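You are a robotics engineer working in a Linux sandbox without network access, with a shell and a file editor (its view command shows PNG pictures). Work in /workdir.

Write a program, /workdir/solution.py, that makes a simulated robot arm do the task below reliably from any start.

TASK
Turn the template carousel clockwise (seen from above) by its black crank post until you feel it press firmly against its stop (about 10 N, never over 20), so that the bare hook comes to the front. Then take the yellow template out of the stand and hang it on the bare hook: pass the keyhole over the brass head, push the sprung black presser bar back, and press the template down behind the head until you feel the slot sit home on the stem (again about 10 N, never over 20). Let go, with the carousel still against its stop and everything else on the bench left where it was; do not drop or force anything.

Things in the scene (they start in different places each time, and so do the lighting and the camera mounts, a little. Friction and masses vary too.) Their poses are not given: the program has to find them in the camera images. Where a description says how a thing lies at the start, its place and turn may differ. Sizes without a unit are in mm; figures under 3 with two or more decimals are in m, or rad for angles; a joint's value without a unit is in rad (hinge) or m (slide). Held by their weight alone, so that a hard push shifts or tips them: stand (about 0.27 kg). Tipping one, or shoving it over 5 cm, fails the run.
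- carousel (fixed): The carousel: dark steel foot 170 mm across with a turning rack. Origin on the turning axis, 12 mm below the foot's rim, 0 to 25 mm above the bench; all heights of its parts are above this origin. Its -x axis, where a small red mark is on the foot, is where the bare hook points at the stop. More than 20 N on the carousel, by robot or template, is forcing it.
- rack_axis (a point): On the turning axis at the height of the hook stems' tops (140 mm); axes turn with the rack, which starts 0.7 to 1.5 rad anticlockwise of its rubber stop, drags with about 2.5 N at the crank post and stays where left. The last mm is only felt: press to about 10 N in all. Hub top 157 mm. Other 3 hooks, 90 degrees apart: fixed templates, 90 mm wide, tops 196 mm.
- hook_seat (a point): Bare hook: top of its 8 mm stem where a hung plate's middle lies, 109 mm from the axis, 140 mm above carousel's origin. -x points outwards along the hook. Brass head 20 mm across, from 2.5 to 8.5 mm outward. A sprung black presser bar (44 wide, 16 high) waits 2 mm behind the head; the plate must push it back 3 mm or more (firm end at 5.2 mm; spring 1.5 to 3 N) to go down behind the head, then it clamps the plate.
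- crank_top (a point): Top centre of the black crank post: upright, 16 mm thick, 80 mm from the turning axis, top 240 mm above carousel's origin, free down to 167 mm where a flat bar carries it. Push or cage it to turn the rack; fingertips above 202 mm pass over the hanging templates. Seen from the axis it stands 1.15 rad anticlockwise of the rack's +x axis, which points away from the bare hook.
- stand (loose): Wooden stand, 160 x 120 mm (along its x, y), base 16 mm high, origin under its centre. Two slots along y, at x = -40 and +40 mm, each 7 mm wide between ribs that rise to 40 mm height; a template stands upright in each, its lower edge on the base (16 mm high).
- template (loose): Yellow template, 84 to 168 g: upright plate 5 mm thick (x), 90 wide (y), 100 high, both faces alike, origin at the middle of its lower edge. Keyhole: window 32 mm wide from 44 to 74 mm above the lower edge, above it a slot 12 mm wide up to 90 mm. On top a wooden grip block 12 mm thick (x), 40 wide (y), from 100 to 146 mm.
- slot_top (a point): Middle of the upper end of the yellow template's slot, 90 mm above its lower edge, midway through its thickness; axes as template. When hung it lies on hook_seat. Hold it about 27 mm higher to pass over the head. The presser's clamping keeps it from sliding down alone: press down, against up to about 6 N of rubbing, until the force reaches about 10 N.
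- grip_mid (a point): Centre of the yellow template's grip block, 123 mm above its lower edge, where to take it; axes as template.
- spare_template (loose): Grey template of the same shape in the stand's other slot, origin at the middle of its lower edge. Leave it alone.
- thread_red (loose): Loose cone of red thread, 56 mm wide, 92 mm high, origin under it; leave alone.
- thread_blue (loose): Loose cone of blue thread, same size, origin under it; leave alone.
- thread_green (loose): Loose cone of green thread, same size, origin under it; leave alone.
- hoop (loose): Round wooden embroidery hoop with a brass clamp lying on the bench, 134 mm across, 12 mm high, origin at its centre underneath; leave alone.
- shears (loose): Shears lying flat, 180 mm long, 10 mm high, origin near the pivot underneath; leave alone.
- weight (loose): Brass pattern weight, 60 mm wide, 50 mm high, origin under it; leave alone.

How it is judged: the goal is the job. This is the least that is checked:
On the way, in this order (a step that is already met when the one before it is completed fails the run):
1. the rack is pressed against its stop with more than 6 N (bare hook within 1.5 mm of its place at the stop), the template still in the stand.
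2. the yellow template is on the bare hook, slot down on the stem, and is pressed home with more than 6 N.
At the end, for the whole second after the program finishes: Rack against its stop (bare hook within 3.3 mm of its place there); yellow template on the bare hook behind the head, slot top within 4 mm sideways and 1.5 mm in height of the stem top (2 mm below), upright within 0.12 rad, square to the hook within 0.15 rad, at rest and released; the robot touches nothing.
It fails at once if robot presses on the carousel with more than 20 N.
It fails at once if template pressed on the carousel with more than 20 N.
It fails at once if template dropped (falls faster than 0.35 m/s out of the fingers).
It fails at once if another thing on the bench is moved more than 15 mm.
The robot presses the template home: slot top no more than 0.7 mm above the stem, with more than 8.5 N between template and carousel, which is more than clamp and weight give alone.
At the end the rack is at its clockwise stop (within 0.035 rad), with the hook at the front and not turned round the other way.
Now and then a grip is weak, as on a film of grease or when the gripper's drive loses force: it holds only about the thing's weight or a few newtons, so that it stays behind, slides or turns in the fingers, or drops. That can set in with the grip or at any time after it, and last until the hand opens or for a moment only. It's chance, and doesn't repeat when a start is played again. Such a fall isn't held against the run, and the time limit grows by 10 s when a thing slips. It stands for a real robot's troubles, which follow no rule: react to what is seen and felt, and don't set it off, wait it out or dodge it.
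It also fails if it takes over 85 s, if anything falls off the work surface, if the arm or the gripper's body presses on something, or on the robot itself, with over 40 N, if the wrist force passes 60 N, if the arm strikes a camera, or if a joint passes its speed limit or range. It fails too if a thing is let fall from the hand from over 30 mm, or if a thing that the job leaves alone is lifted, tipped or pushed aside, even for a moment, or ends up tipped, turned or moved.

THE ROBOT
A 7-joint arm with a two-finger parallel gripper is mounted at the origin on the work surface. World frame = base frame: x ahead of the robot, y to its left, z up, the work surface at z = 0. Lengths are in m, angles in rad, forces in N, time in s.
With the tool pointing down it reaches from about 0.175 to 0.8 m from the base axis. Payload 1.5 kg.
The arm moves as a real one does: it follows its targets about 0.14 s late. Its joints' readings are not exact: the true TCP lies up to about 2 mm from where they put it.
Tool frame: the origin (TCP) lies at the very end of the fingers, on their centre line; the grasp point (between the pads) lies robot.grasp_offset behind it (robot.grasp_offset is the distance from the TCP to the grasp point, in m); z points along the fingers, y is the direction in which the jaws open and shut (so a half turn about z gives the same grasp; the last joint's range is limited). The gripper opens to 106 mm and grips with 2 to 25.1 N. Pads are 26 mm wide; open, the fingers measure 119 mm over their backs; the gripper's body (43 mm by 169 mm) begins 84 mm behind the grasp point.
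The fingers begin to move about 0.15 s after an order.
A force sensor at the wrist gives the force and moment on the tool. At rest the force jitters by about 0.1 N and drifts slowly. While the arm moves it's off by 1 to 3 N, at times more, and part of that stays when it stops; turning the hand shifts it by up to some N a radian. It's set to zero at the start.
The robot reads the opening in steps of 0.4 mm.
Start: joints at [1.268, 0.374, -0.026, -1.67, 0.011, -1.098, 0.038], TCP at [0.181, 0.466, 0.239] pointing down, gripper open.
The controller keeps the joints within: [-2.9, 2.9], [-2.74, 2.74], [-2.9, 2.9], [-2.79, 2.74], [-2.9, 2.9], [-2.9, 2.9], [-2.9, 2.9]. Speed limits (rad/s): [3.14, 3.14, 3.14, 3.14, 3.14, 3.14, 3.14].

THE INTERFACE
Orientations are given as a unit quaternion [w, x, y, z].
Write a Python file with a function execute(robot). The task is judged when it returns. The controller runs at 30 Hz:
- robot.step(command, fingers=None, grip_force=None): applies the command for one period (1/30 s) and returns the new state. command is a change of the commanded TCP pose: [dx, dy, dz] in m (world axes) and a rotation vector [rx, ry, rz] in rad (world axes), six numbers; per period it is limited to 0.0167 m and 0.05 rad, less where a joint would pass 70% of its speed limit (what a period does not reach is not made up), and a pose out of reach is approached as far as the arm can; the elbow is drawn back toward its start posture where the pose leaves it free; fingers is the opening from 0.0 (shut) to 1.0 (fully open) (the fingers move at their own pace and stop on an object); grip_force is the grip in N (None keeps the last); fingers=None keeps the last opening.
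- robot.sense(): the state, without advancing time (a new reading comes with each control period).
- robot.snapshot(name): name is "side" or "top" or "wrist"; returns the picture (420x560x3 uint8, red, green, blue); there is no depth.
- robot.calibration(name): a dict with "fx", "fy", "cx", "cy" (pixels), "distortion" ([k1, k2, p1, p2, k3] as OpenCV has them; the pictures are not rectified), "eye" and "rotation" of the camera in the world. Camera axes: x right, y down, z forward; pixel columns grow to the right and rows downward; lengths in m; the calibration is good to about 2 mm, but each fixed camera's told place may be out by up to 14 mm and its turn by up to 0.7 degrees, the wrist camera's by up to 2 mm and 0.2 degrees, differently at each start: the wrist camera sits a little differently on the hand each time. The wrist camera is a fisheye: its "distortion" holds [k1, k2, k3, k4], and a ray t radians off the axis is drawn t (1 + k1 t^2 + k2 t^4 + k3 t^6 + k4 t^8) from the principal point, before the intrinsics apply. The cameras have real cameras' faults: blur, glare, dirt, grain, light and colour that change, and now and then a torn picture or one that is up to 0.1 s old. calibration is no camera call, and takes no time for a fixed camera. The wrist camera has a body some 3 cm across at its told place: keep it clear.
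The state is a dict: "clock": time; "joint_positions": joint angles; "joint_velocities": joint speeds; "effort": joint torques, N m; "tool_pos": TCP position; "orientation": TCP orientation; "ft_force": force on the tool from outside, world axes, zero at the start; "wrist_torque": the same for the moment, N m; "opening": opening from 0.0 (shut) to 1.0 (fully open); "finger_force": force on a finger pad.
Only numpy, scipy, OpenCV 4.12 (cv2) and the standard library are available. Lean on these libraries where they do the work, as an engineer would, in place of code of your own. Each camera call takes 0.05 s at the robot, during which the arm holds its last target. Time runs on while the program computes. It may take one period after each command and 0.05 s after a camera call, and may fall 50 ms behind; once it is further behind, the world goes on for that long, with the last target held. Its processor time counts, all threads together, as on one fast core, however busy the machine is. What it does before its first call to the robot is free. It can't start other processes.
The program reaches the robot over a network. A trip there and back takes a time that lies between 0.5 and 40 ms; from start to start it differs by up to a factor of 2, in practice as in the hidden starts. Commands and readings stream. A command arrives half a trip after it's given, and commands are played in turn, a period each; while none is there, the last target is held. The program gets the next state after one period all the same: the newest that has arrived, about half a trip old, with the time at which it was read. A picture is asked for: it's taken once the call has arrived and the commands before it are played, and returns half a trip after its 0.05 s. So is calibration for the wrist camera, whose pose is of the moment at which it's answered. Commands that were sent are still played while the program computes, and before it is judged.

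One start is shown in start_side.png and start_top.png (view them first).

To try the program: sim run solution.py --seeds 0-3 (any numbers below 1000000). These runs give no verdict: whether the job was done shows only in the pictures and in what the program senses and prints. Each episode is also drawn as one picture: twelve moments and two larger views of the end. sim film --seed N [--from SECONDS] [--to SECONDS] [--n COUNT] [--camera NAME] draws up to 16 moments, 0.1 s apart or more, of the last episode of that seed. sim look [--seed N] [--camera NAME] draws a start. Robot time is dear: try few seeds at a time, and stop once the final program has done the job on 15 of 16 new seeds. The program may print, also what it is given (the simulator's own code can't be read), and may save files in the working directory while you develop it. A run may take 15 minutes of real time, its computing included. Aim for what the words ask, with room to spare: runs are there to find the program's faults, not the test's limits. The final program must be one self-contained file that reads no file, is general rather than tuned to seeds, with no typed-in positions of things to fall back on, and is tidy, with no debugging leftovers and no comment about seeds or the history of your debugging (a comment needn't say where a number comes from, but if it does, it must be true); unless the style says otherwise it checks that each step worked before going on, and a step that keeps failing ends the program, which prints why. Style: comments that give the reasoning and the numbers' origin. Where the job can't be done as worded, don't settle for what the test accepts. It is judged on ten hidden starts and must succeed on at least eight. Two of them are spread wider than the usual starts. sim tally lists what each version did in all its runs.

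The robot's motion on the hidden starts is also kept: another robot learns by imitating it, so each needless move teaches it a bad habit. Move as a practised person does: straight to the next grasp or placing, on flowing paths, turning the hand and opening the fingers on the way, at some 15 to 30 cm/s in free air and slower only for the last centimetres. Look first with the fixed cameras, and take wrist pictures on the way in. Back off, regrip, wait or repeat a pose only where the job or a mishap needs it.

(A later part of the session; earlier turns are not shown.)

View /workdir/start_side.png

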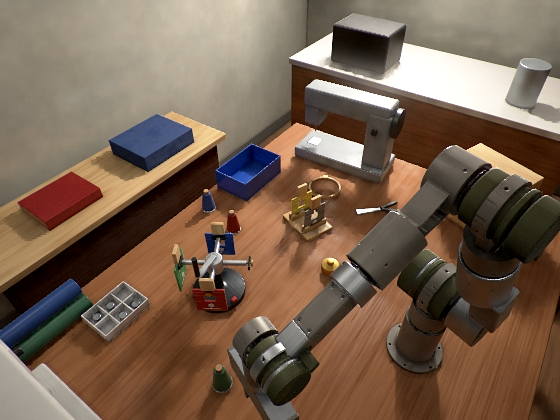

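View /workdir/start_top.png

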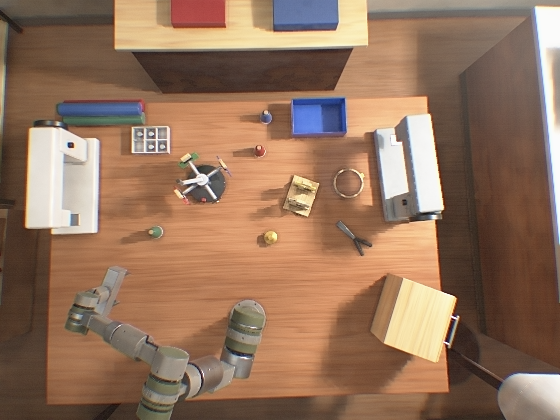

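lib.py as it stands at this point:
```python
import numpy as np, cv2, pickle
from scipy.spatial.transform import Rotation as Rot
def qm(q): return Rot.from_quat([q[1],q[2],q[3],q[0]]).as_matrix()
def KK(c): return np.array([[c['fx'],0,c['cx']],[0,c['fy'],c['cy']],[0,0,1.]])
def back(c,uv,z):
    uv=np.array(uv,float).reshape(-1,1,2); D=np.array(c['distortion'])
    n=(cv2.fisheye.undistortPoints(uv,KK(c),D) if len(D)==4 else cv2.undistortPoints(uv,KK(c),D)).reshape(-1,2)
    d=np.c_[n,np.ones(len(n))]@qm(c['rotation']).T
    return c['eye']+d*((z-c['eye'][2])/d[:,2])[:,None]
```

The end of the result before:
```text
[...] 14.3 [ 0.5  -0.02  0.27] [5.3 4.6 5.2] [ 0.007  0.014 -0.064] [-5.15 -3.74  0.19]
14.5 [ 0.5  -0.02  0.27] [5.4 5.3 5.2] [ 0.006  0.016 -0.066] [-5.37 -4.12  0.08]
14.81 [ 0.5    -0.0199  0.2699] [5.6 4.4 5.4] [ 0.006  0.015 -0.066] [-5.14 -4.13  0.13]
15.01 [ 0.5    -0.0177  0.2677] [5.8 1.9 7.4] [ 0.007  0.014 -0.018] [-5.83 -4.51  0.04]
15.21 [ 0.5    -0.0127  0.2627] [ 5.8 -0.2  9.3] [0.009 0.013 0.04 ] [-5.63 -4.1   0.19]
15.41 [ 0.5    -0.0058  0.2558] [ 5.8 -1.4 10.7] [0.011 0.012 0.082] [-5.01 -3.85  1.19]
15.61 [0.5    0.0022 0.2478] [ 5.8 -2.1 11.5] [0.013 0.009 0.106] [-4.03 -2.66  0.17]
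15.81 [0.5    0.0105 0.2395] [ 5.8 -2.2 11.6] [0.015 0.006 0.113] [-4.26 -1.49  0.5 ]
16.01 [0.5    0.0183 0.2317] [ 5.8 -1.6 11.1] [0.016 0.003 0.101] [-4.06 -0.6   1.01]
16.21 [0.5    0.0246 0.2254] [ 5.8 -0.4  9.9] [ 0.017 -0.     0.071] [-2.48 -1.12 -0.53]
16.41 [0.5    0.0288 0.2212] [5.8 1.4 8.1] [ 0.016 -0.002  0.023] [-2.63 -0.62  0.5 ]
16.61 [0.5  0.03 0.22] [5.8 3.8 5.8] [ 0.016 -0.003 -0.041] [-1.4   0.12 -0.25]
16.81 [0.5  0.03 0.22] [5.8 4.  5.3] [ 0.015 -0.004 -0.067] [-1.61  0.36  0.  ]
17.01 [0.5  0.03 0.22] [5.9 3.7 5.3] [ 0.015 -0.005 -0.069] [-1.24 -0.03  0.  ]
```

```bash
cd /workdir; python3 - <<'E'
from lib import *
log,pics=pickle.load(open('d/p1.pkl','rb'))
for P,q,s in log[::12]: print(round(s['clock'],2),P.round(3),s['joint_positions'].round(2),s['joint_velocities'].round(2))
for P,q,s in log[60:90]: print(round(s['clock'],2),((s['tool_pos']-P)*1000).round(1),s['ft_force'].round(2))
E
```

View /workdir/d/a5.png

View /workdir/d/a6.png

View /workdir/d/a7.png

View /workdir/d/a8.png

View /workdir/d/a9.png

View /workdir/d/a10.png

View /workdir/d/a11.png

View /workdir/d/a12.png

```text
0.45 [0.179 0.463 0.233] [ 1.27  0.38 -0.03 -1.68  0.01 -1.1   0.04] [ 0. -0.  0.  0. -0.  0.  0.]
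0.85 [0.211 0.428 0.243] [ 1.23  0.35 -0.03 -1.69  0.01 -1.1  -0.05] [-0.24 -0.14 -0.03 -0.11  0.   -0.03 -0.57]
1.25 [0.282 0.353 0.267] [ 1.08  0.29 -0.05 -1.73  0.02 -1.13 -0.41] [-0.5  -0.17 -0.08 -0.05  0.02 -0.11 -1.16]
1.65 [0.368 0.261 0.296] [ 0.84  0.24 -0.09 -1.71  0.03 -1.19 -0.94] [-0.65 -0.02 -0.08  0.18  0.03 -0.2  -1.41]
2.05 [0.447 0.177 0.322] [ 0.58  0.27 -0.1  -1.6   0.04 -1.28 -1.47] [-0.61  0.13  0.    0.35  0.02 -0.23 -1.18]
2.45 [0.495 0.126 0.338] [ 0.38  0.32 -0.08 -1.46  0.04 -1.36 -1.84] [-0.35  0.12  0.08  0.27 -0.02 -0.15 -0.6 ]
2.85 [0.5  0.12 0.34] [ 0.32  0.34 -0.05 -1.41  0.03 -1.39 -1.94] [-0.02  0.    0.04  0.01 -0.01 -0.01 -0.01]
3.36 [0.503 0.117 0.339] [ 0.31  0.34 -0.04 -1.41  0.03 -1.39 -1.94] [-0.02  0.    0.02  0.   -0.    0.    0.  ]
3.76 [0.542 0.087 0.327] [ 0.25  0.38 -0.03 -1.37  0.02 -1.39 -1.98] [-0.24  0.2   0.04  0.2  -0.01  0.   -0.19]
4.16 [0.587 0.05  0.314] [ 0.15  0.47 -0.   -1.27  0.01 -1.4  -2.05] [-0.23  0.22  0.08  0.26 -0.04 -0.05 -0.15]
4.56 [0.6  0.04 0.31] [ 0.09  0.53  0.02 -1.2   0.   -1.42 -2.09] [-0.04  0.01  0.04  0.03 -0.02 -0.01 -0.01]
5.07 [0.6  0.04 0.31] [ 0.08  0.53  0.04 -1.2  -0.01 -1.42 -2.08] [-0.01 -0.    0.01 -0.01 -0.    0.    0.  ]
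5.47 [0.618 0.04  0.31 ] [ 0.08  0.54  0.03 -1.17 -0.01 -1.43 -1.98] [ 0.02  0.13 -0.06  0.21  0.03 -0.07  0.64]
5.87 [0.651 0.04  0.31 ] [ 0.09  0.62  0.   -1.05  0.01 -1.47 -1.62] [ 0.03  0.22 -0.07  0.36  0.04 -0.13  1.02]
6.27 [0.677 0.04  0.31 ] [ 0.1   0.7  -0.01 -0.92  0.02 -1.52 -1.25] [-0.    0.16 -0.    0.27 -0.   -0.11  0.73]
6.67 [0.68 0.04 0.31] [ 0.09  0.72  0.   -0.87  0.01 -1.54 -1.11] [-0.03 -0.    0.07 -0.01 -0.05  0.    0.06]
7.17 [0.675 0.039 0.31 ] [ 0.08  0.71  0.03 -0.88 -0.01 -1.54 -1.1 ] [-0.02 -0.03  0.03 -0.06 -0.02  0.03 -0.  ]
7.58 [0.622 0.023 0.306] [ 0.07  0.63  0.03 -1.04 -0.01 -1.47 -1.2 ] [-0.04 -0.37 -0.03 -0.66  0.03  0.29 -0.45]
7.97 [0.558 0.005 0.301] [ 0.05  0.47  0.02 -1.3   0.   -1.36 -1.4 ] [-0.05 -0.33 -0.03 -0.56  0.02  0.22 -0.49]
8.38 [0.54 0.   0.3 ] [ 0.03  0.4   0.01 -1.43  0.01 -1.31 -1.52] [-0.01 -0.02  0.   -0.06  0.    0.03 -0.06]
8.88 [ 0.54 -0.    0.3 ] [ 0.03  0.4   0.02 -1.44  0.01 -1.31 -1.53] [-0. -0.  0. -0.  0.  0.  0.]
9.28 [ 0.528 -0.05   0.276] [-0.01  0.39  0.01 -1.47  0.01 -1.27 -1.58] [-0.23  0.   -0.08 -0.2   0.04  0.2  -0.31]
9.68 [ 0.509 -0.132  0.238] [-0.13  0.41 -0.03 -1.55  0.03 -1.18 -1.74] [-0.35  0.08 -0.07 -0.16  0.03  0.24 -0.43]
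10.08 [ 0.5  -0.17  0.22] [-0.24  0.44 -0.04 -1.59  0.03 -1.11 -1.87] [-0.14  0.05  0.   -0.03  0.01  0.07 -0.14]
10.48 [ 0.5  -0.17  0.22] [-0.26  0.45 -0.04 -1.59  0.03 -1.1  -1.88] [-0.01  0.    0.02 -0.   -0.01  0.    0.  ]
10.99 [ 0.493 -0.17   0.22 ] [-0.27  0.44 -0.02 -1.6   0.03 -1.1  -1.92] [-0.08 -0.06  0.09 -0.09 -0.05  0.02 -0.45]
11.39 [ 0.472 -0.17   0.22 ] [-0.32  0.4   0.03 -1.66 -0.   -1.09 -2.24] [-0.15 -0.13  0.17 -0.19 -0.08  0.05 -1.08]
11.79 [ 0.448 -0.17   0.22 ] [-0.38  0.34  0.1  -1.74 -0.03 -1.07 -2.72] [-0.2  -0.14  0.22 -0.21 -0.09  0.05 -1.16]
12.19 [ 0.432 -0.17   0.22 ] [-0.89  0.23  0.72 -1.93 -0.17 -1.05 -2.89] [-1.76 -0.21  2.17 -0.53 -0.29  0.01 -0.04]
12.59 [ 0.43 -0.17  0.22] [-1.24  0.21  1.16 -2.03 -0.22 -1.05 -2.9 ] [-0.05  0.    0.09 -0.02 -0.01 -0.   -0.  ]
13.1 [ 0.432 -0.165  0.222] [-1.24  0.21  1.17 -2.03 -0.22 -1.05 -2.9 ] [ 0.    0.    0.01 -0.   -0.   -0.01  0.01]
13.5 [ 0.459 -0.107  0.241] [-1.18  0.21  1.2  -2.   -0.21 -1.09 -2.82] [ 0.29 -0.01  0.11  0.15  0.02 -0.16  0.36]
13.9 [ 0.491 -0.039  0.264] [-1.02  0.22  1.21 -1.92 -0.22 -1.17 -2.66] [ 0.53  0.08 -0.15  0.27 -0.04 -0.2   0.33]
14.3 [ 0.5  -0.02  0.27] [-0.83  0.24  1.09 -1.83 -0.22 -1.21 -2.6 ] [ 0.34  0.   -0.39  0.1   0.05 -0.02 -0.07]
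14.81 [ 0.5  -0.02  0.27] [-0.71  0.25  0.93 -1.8  -0.2  -1.21 -2.65] [ 0.09  0.   -0.12  0.03  0.02  0.01 -0.04]
15.21 [ 0.5   -0.013  0.263] [-0.63  0.25  0.83 -1.79 -0.19 -1.2  -2.57] [ 0.35  0.03 -0.4   0.04  0.05  0.07  0.55]
15.61 [0.5   0.002 0.248] [-0.47  0.27  0.66 -1.78 -0.16 -1.16 -2.23] [ 0.41  0.06 -0.43  0.02  0.06  0.12  1.07]
16.01 [0.5   0.018 0.232] [-0.31  0.3   0.5  -1.77 -0.14 -1.11 -1.78] [ 0.38  0.07 -0.38  0.01  0.07  0.12  1.11]
16.41 [0.5   0.029 0.221] [-0.18  0.32  0.36 -1.77 -0.11 -1.07 -1.41] [ 0.26  0.06 -0.27  0.02  0.06  0.07  0.66]
16.81 [0.5  0.03 0.22] [-0.11  0.34  0.29 -1.75 -0.09 -1.06 -1.3 ] [ 0.09  0.02 -0.12  0.03  0.04 -0.    0.  ]
2.45 [-13.1  16.6  -0.6] [-3.99 -0.37 -0.39]
2.48 [-11.5  14.9  -0.1] [-4.28 -1.56 -0.2 ]
2.52 [-9.8 13.1  0.4] [-4.41 -1.65 -0.22]
2.55 [-8.1 11.2  0.9] [-3.97 -1.42 -0.08]
2.58 [-6.3  9.2  1.5] [-3.97 -1.41  0.18]
2.62 [-4.5  7.2  2.1] [-3.89 -1.57 -0.18]
2.65 [-2.8  5.4  2.6] [-3.49 -1.52 -0.02]
2.68 [-1.5  4.   3.1] [-4.06 -1.58 -0.5 ]
2.72 [-0.4  3.2  3.6] [-3.73 -0.74 -0.63]
2.75 [0.3 3.  4. ] [-4.02 -1.12 -0.44]
2.78 [0.7 3.  4.4] [-3.52 -1.26 -0.81]
2.82 [0.9 3.2 4.8] [-3.96 -1.3  -0.1 ]
2.85 [1.2 3.4 4.9] [-4.3  -1.51  0.14]
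2.88 [1.4 3.4 5. ] [-4.19 -1.46 -0.  ]
2.92 [1.5 3.5 4.9] [-4.01 -1.13 -0.2 ]
2.95 [1.5 3.5 4.9] [-4.15 -1.21 -0.16]
2.98 [1.6 3.5 4.9] [-4.12 -1.3   0.06]
3.02 [1.8 3.5 4.9] [-4.33 -1.68  0.22]
3.05 [1.8 3.5 4.9] [-4.03 -1.34 -0.2 ]
3.08 [1.9 3.5 5. ] [-3.98 -1.16 -0.24]
3.12 [2.  3.4 5.2] [-3.83 -1.39 -0.32]
3.26 [2.1 3.5 5.9] [-4.03 -1.16 -0.05]
3.29 [1.4 4.  6.1] [-4.3  -1.25 -0.17]
3.33 [0.4 4.8 6.5] [-4.06 -1.42 -0.1 ]
3.36 [-1.  6.  7.] [-4.32 -1.35 -0.12]
3.39 [-2.7  7.3  7.4] [-4.24 -1.16  0.09]
3.42 [-4.6  8.6  8.1] [-4.76 -1.15 -0.07]
3.46 [-6.2  9.8  9. ] [-4.67 -0.79  0.33]
3.49 [-7.5 10.9  9.7] [-4.41 -0.51  0.02]
3.52 [-8.8 12.  10.2] [-3.94 -0.99 -0.4 ]
```

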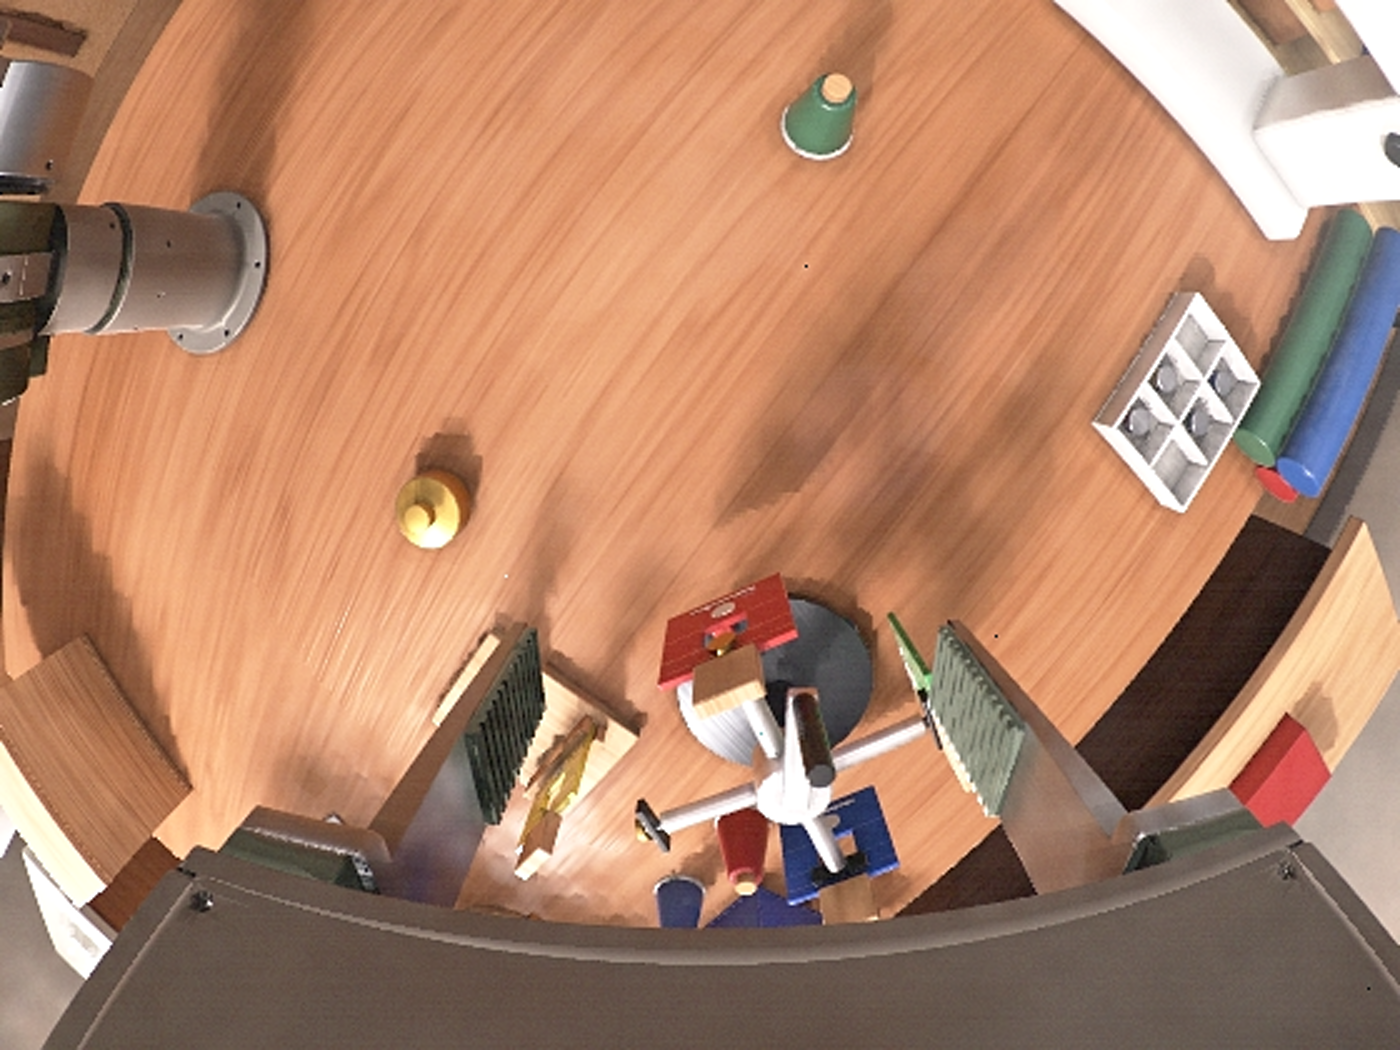

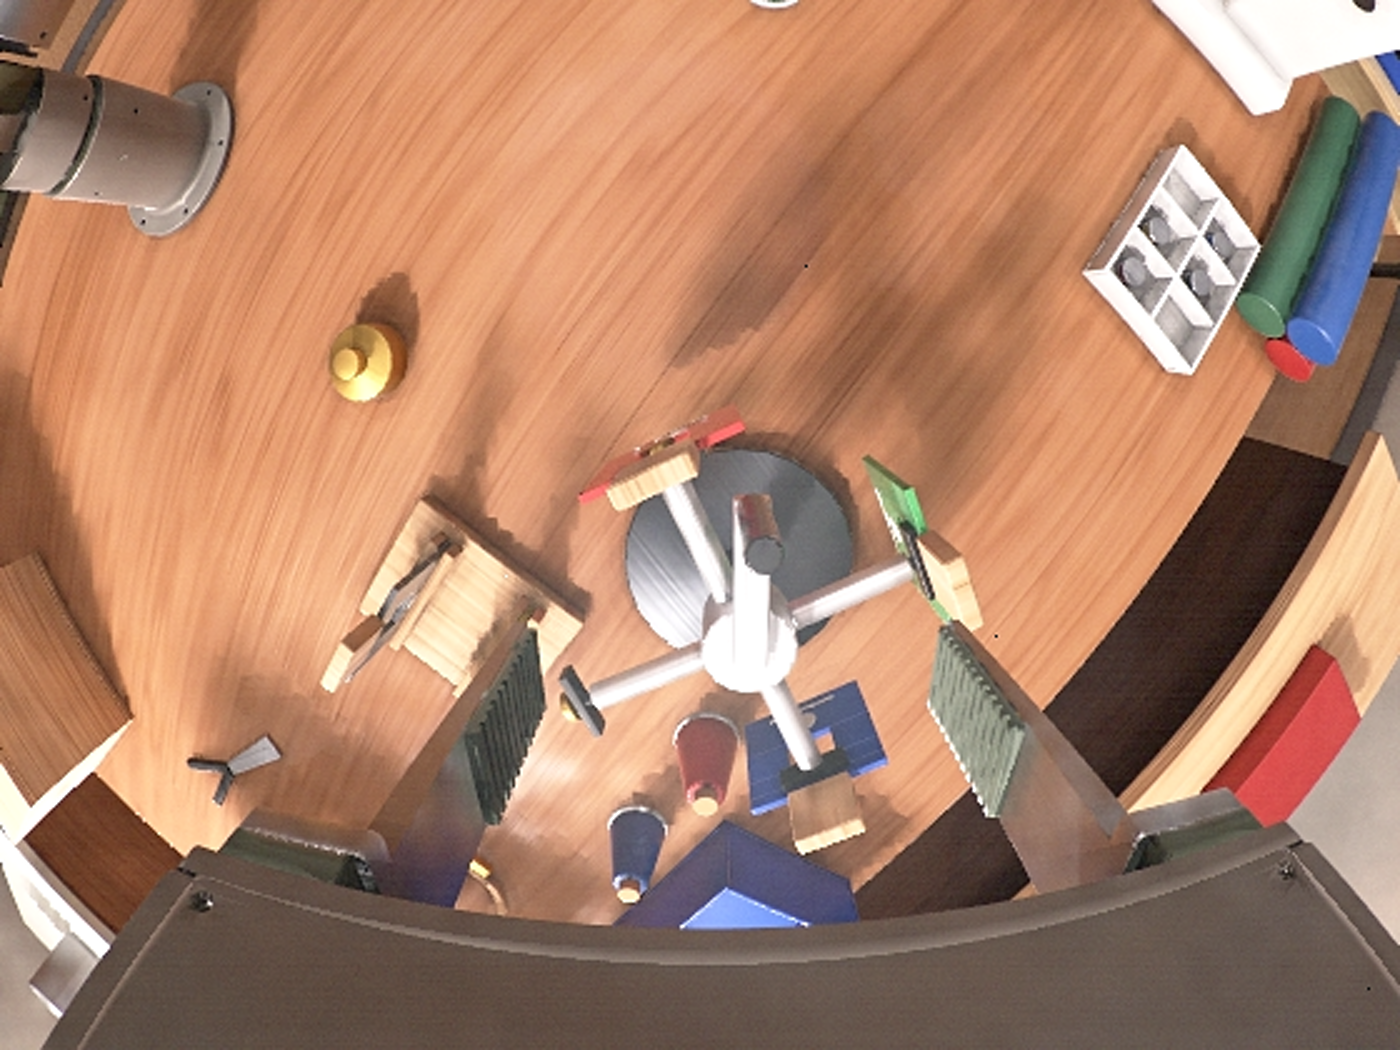

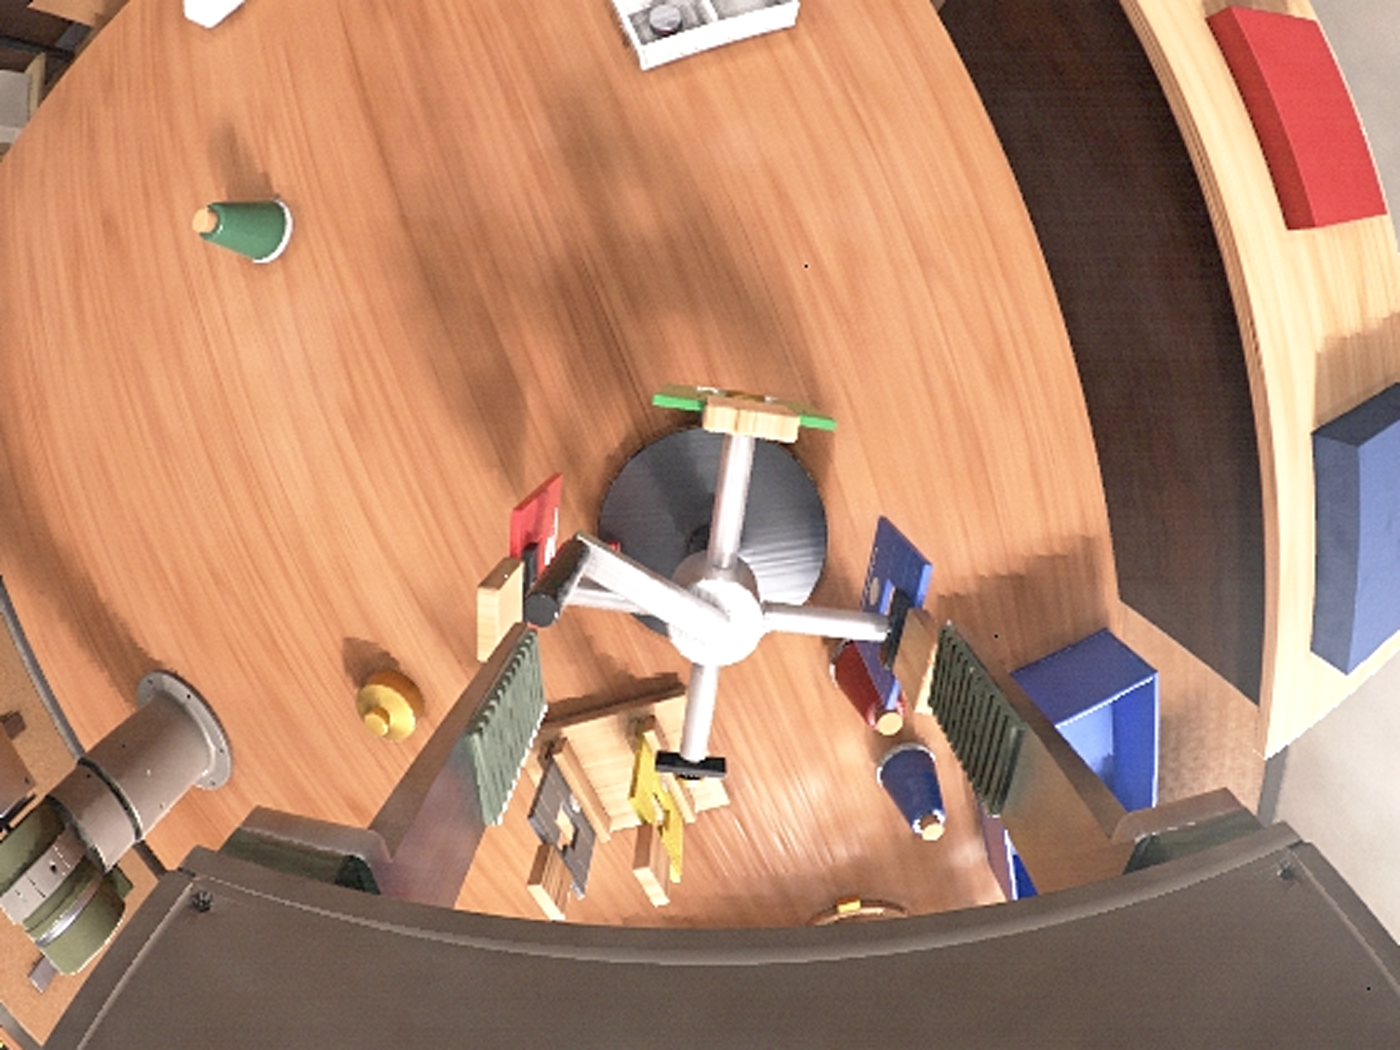

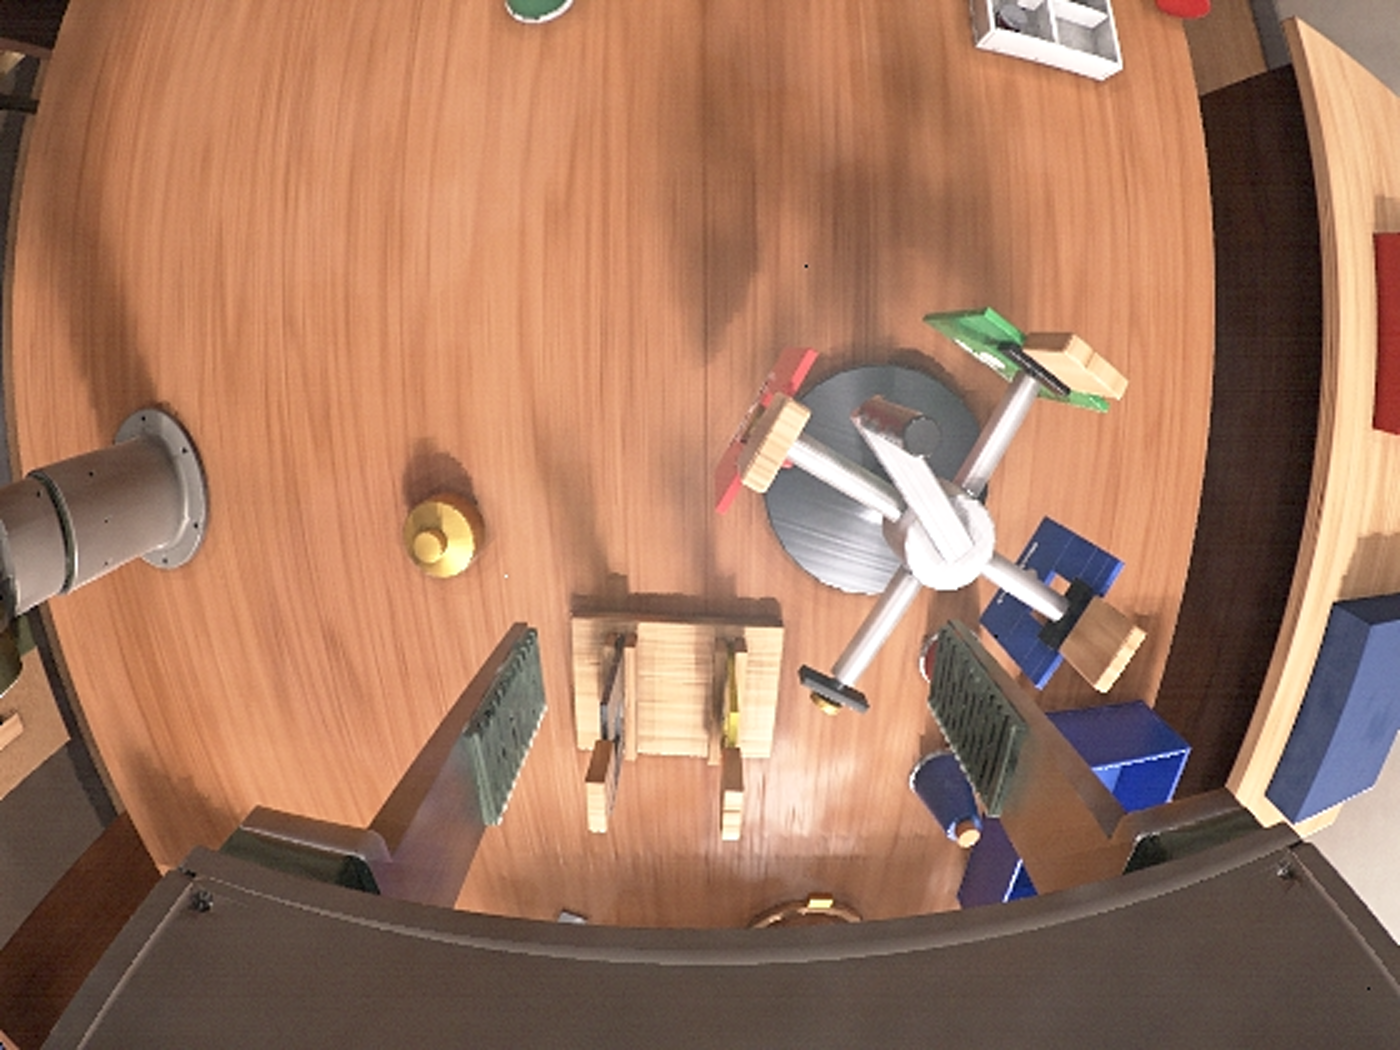

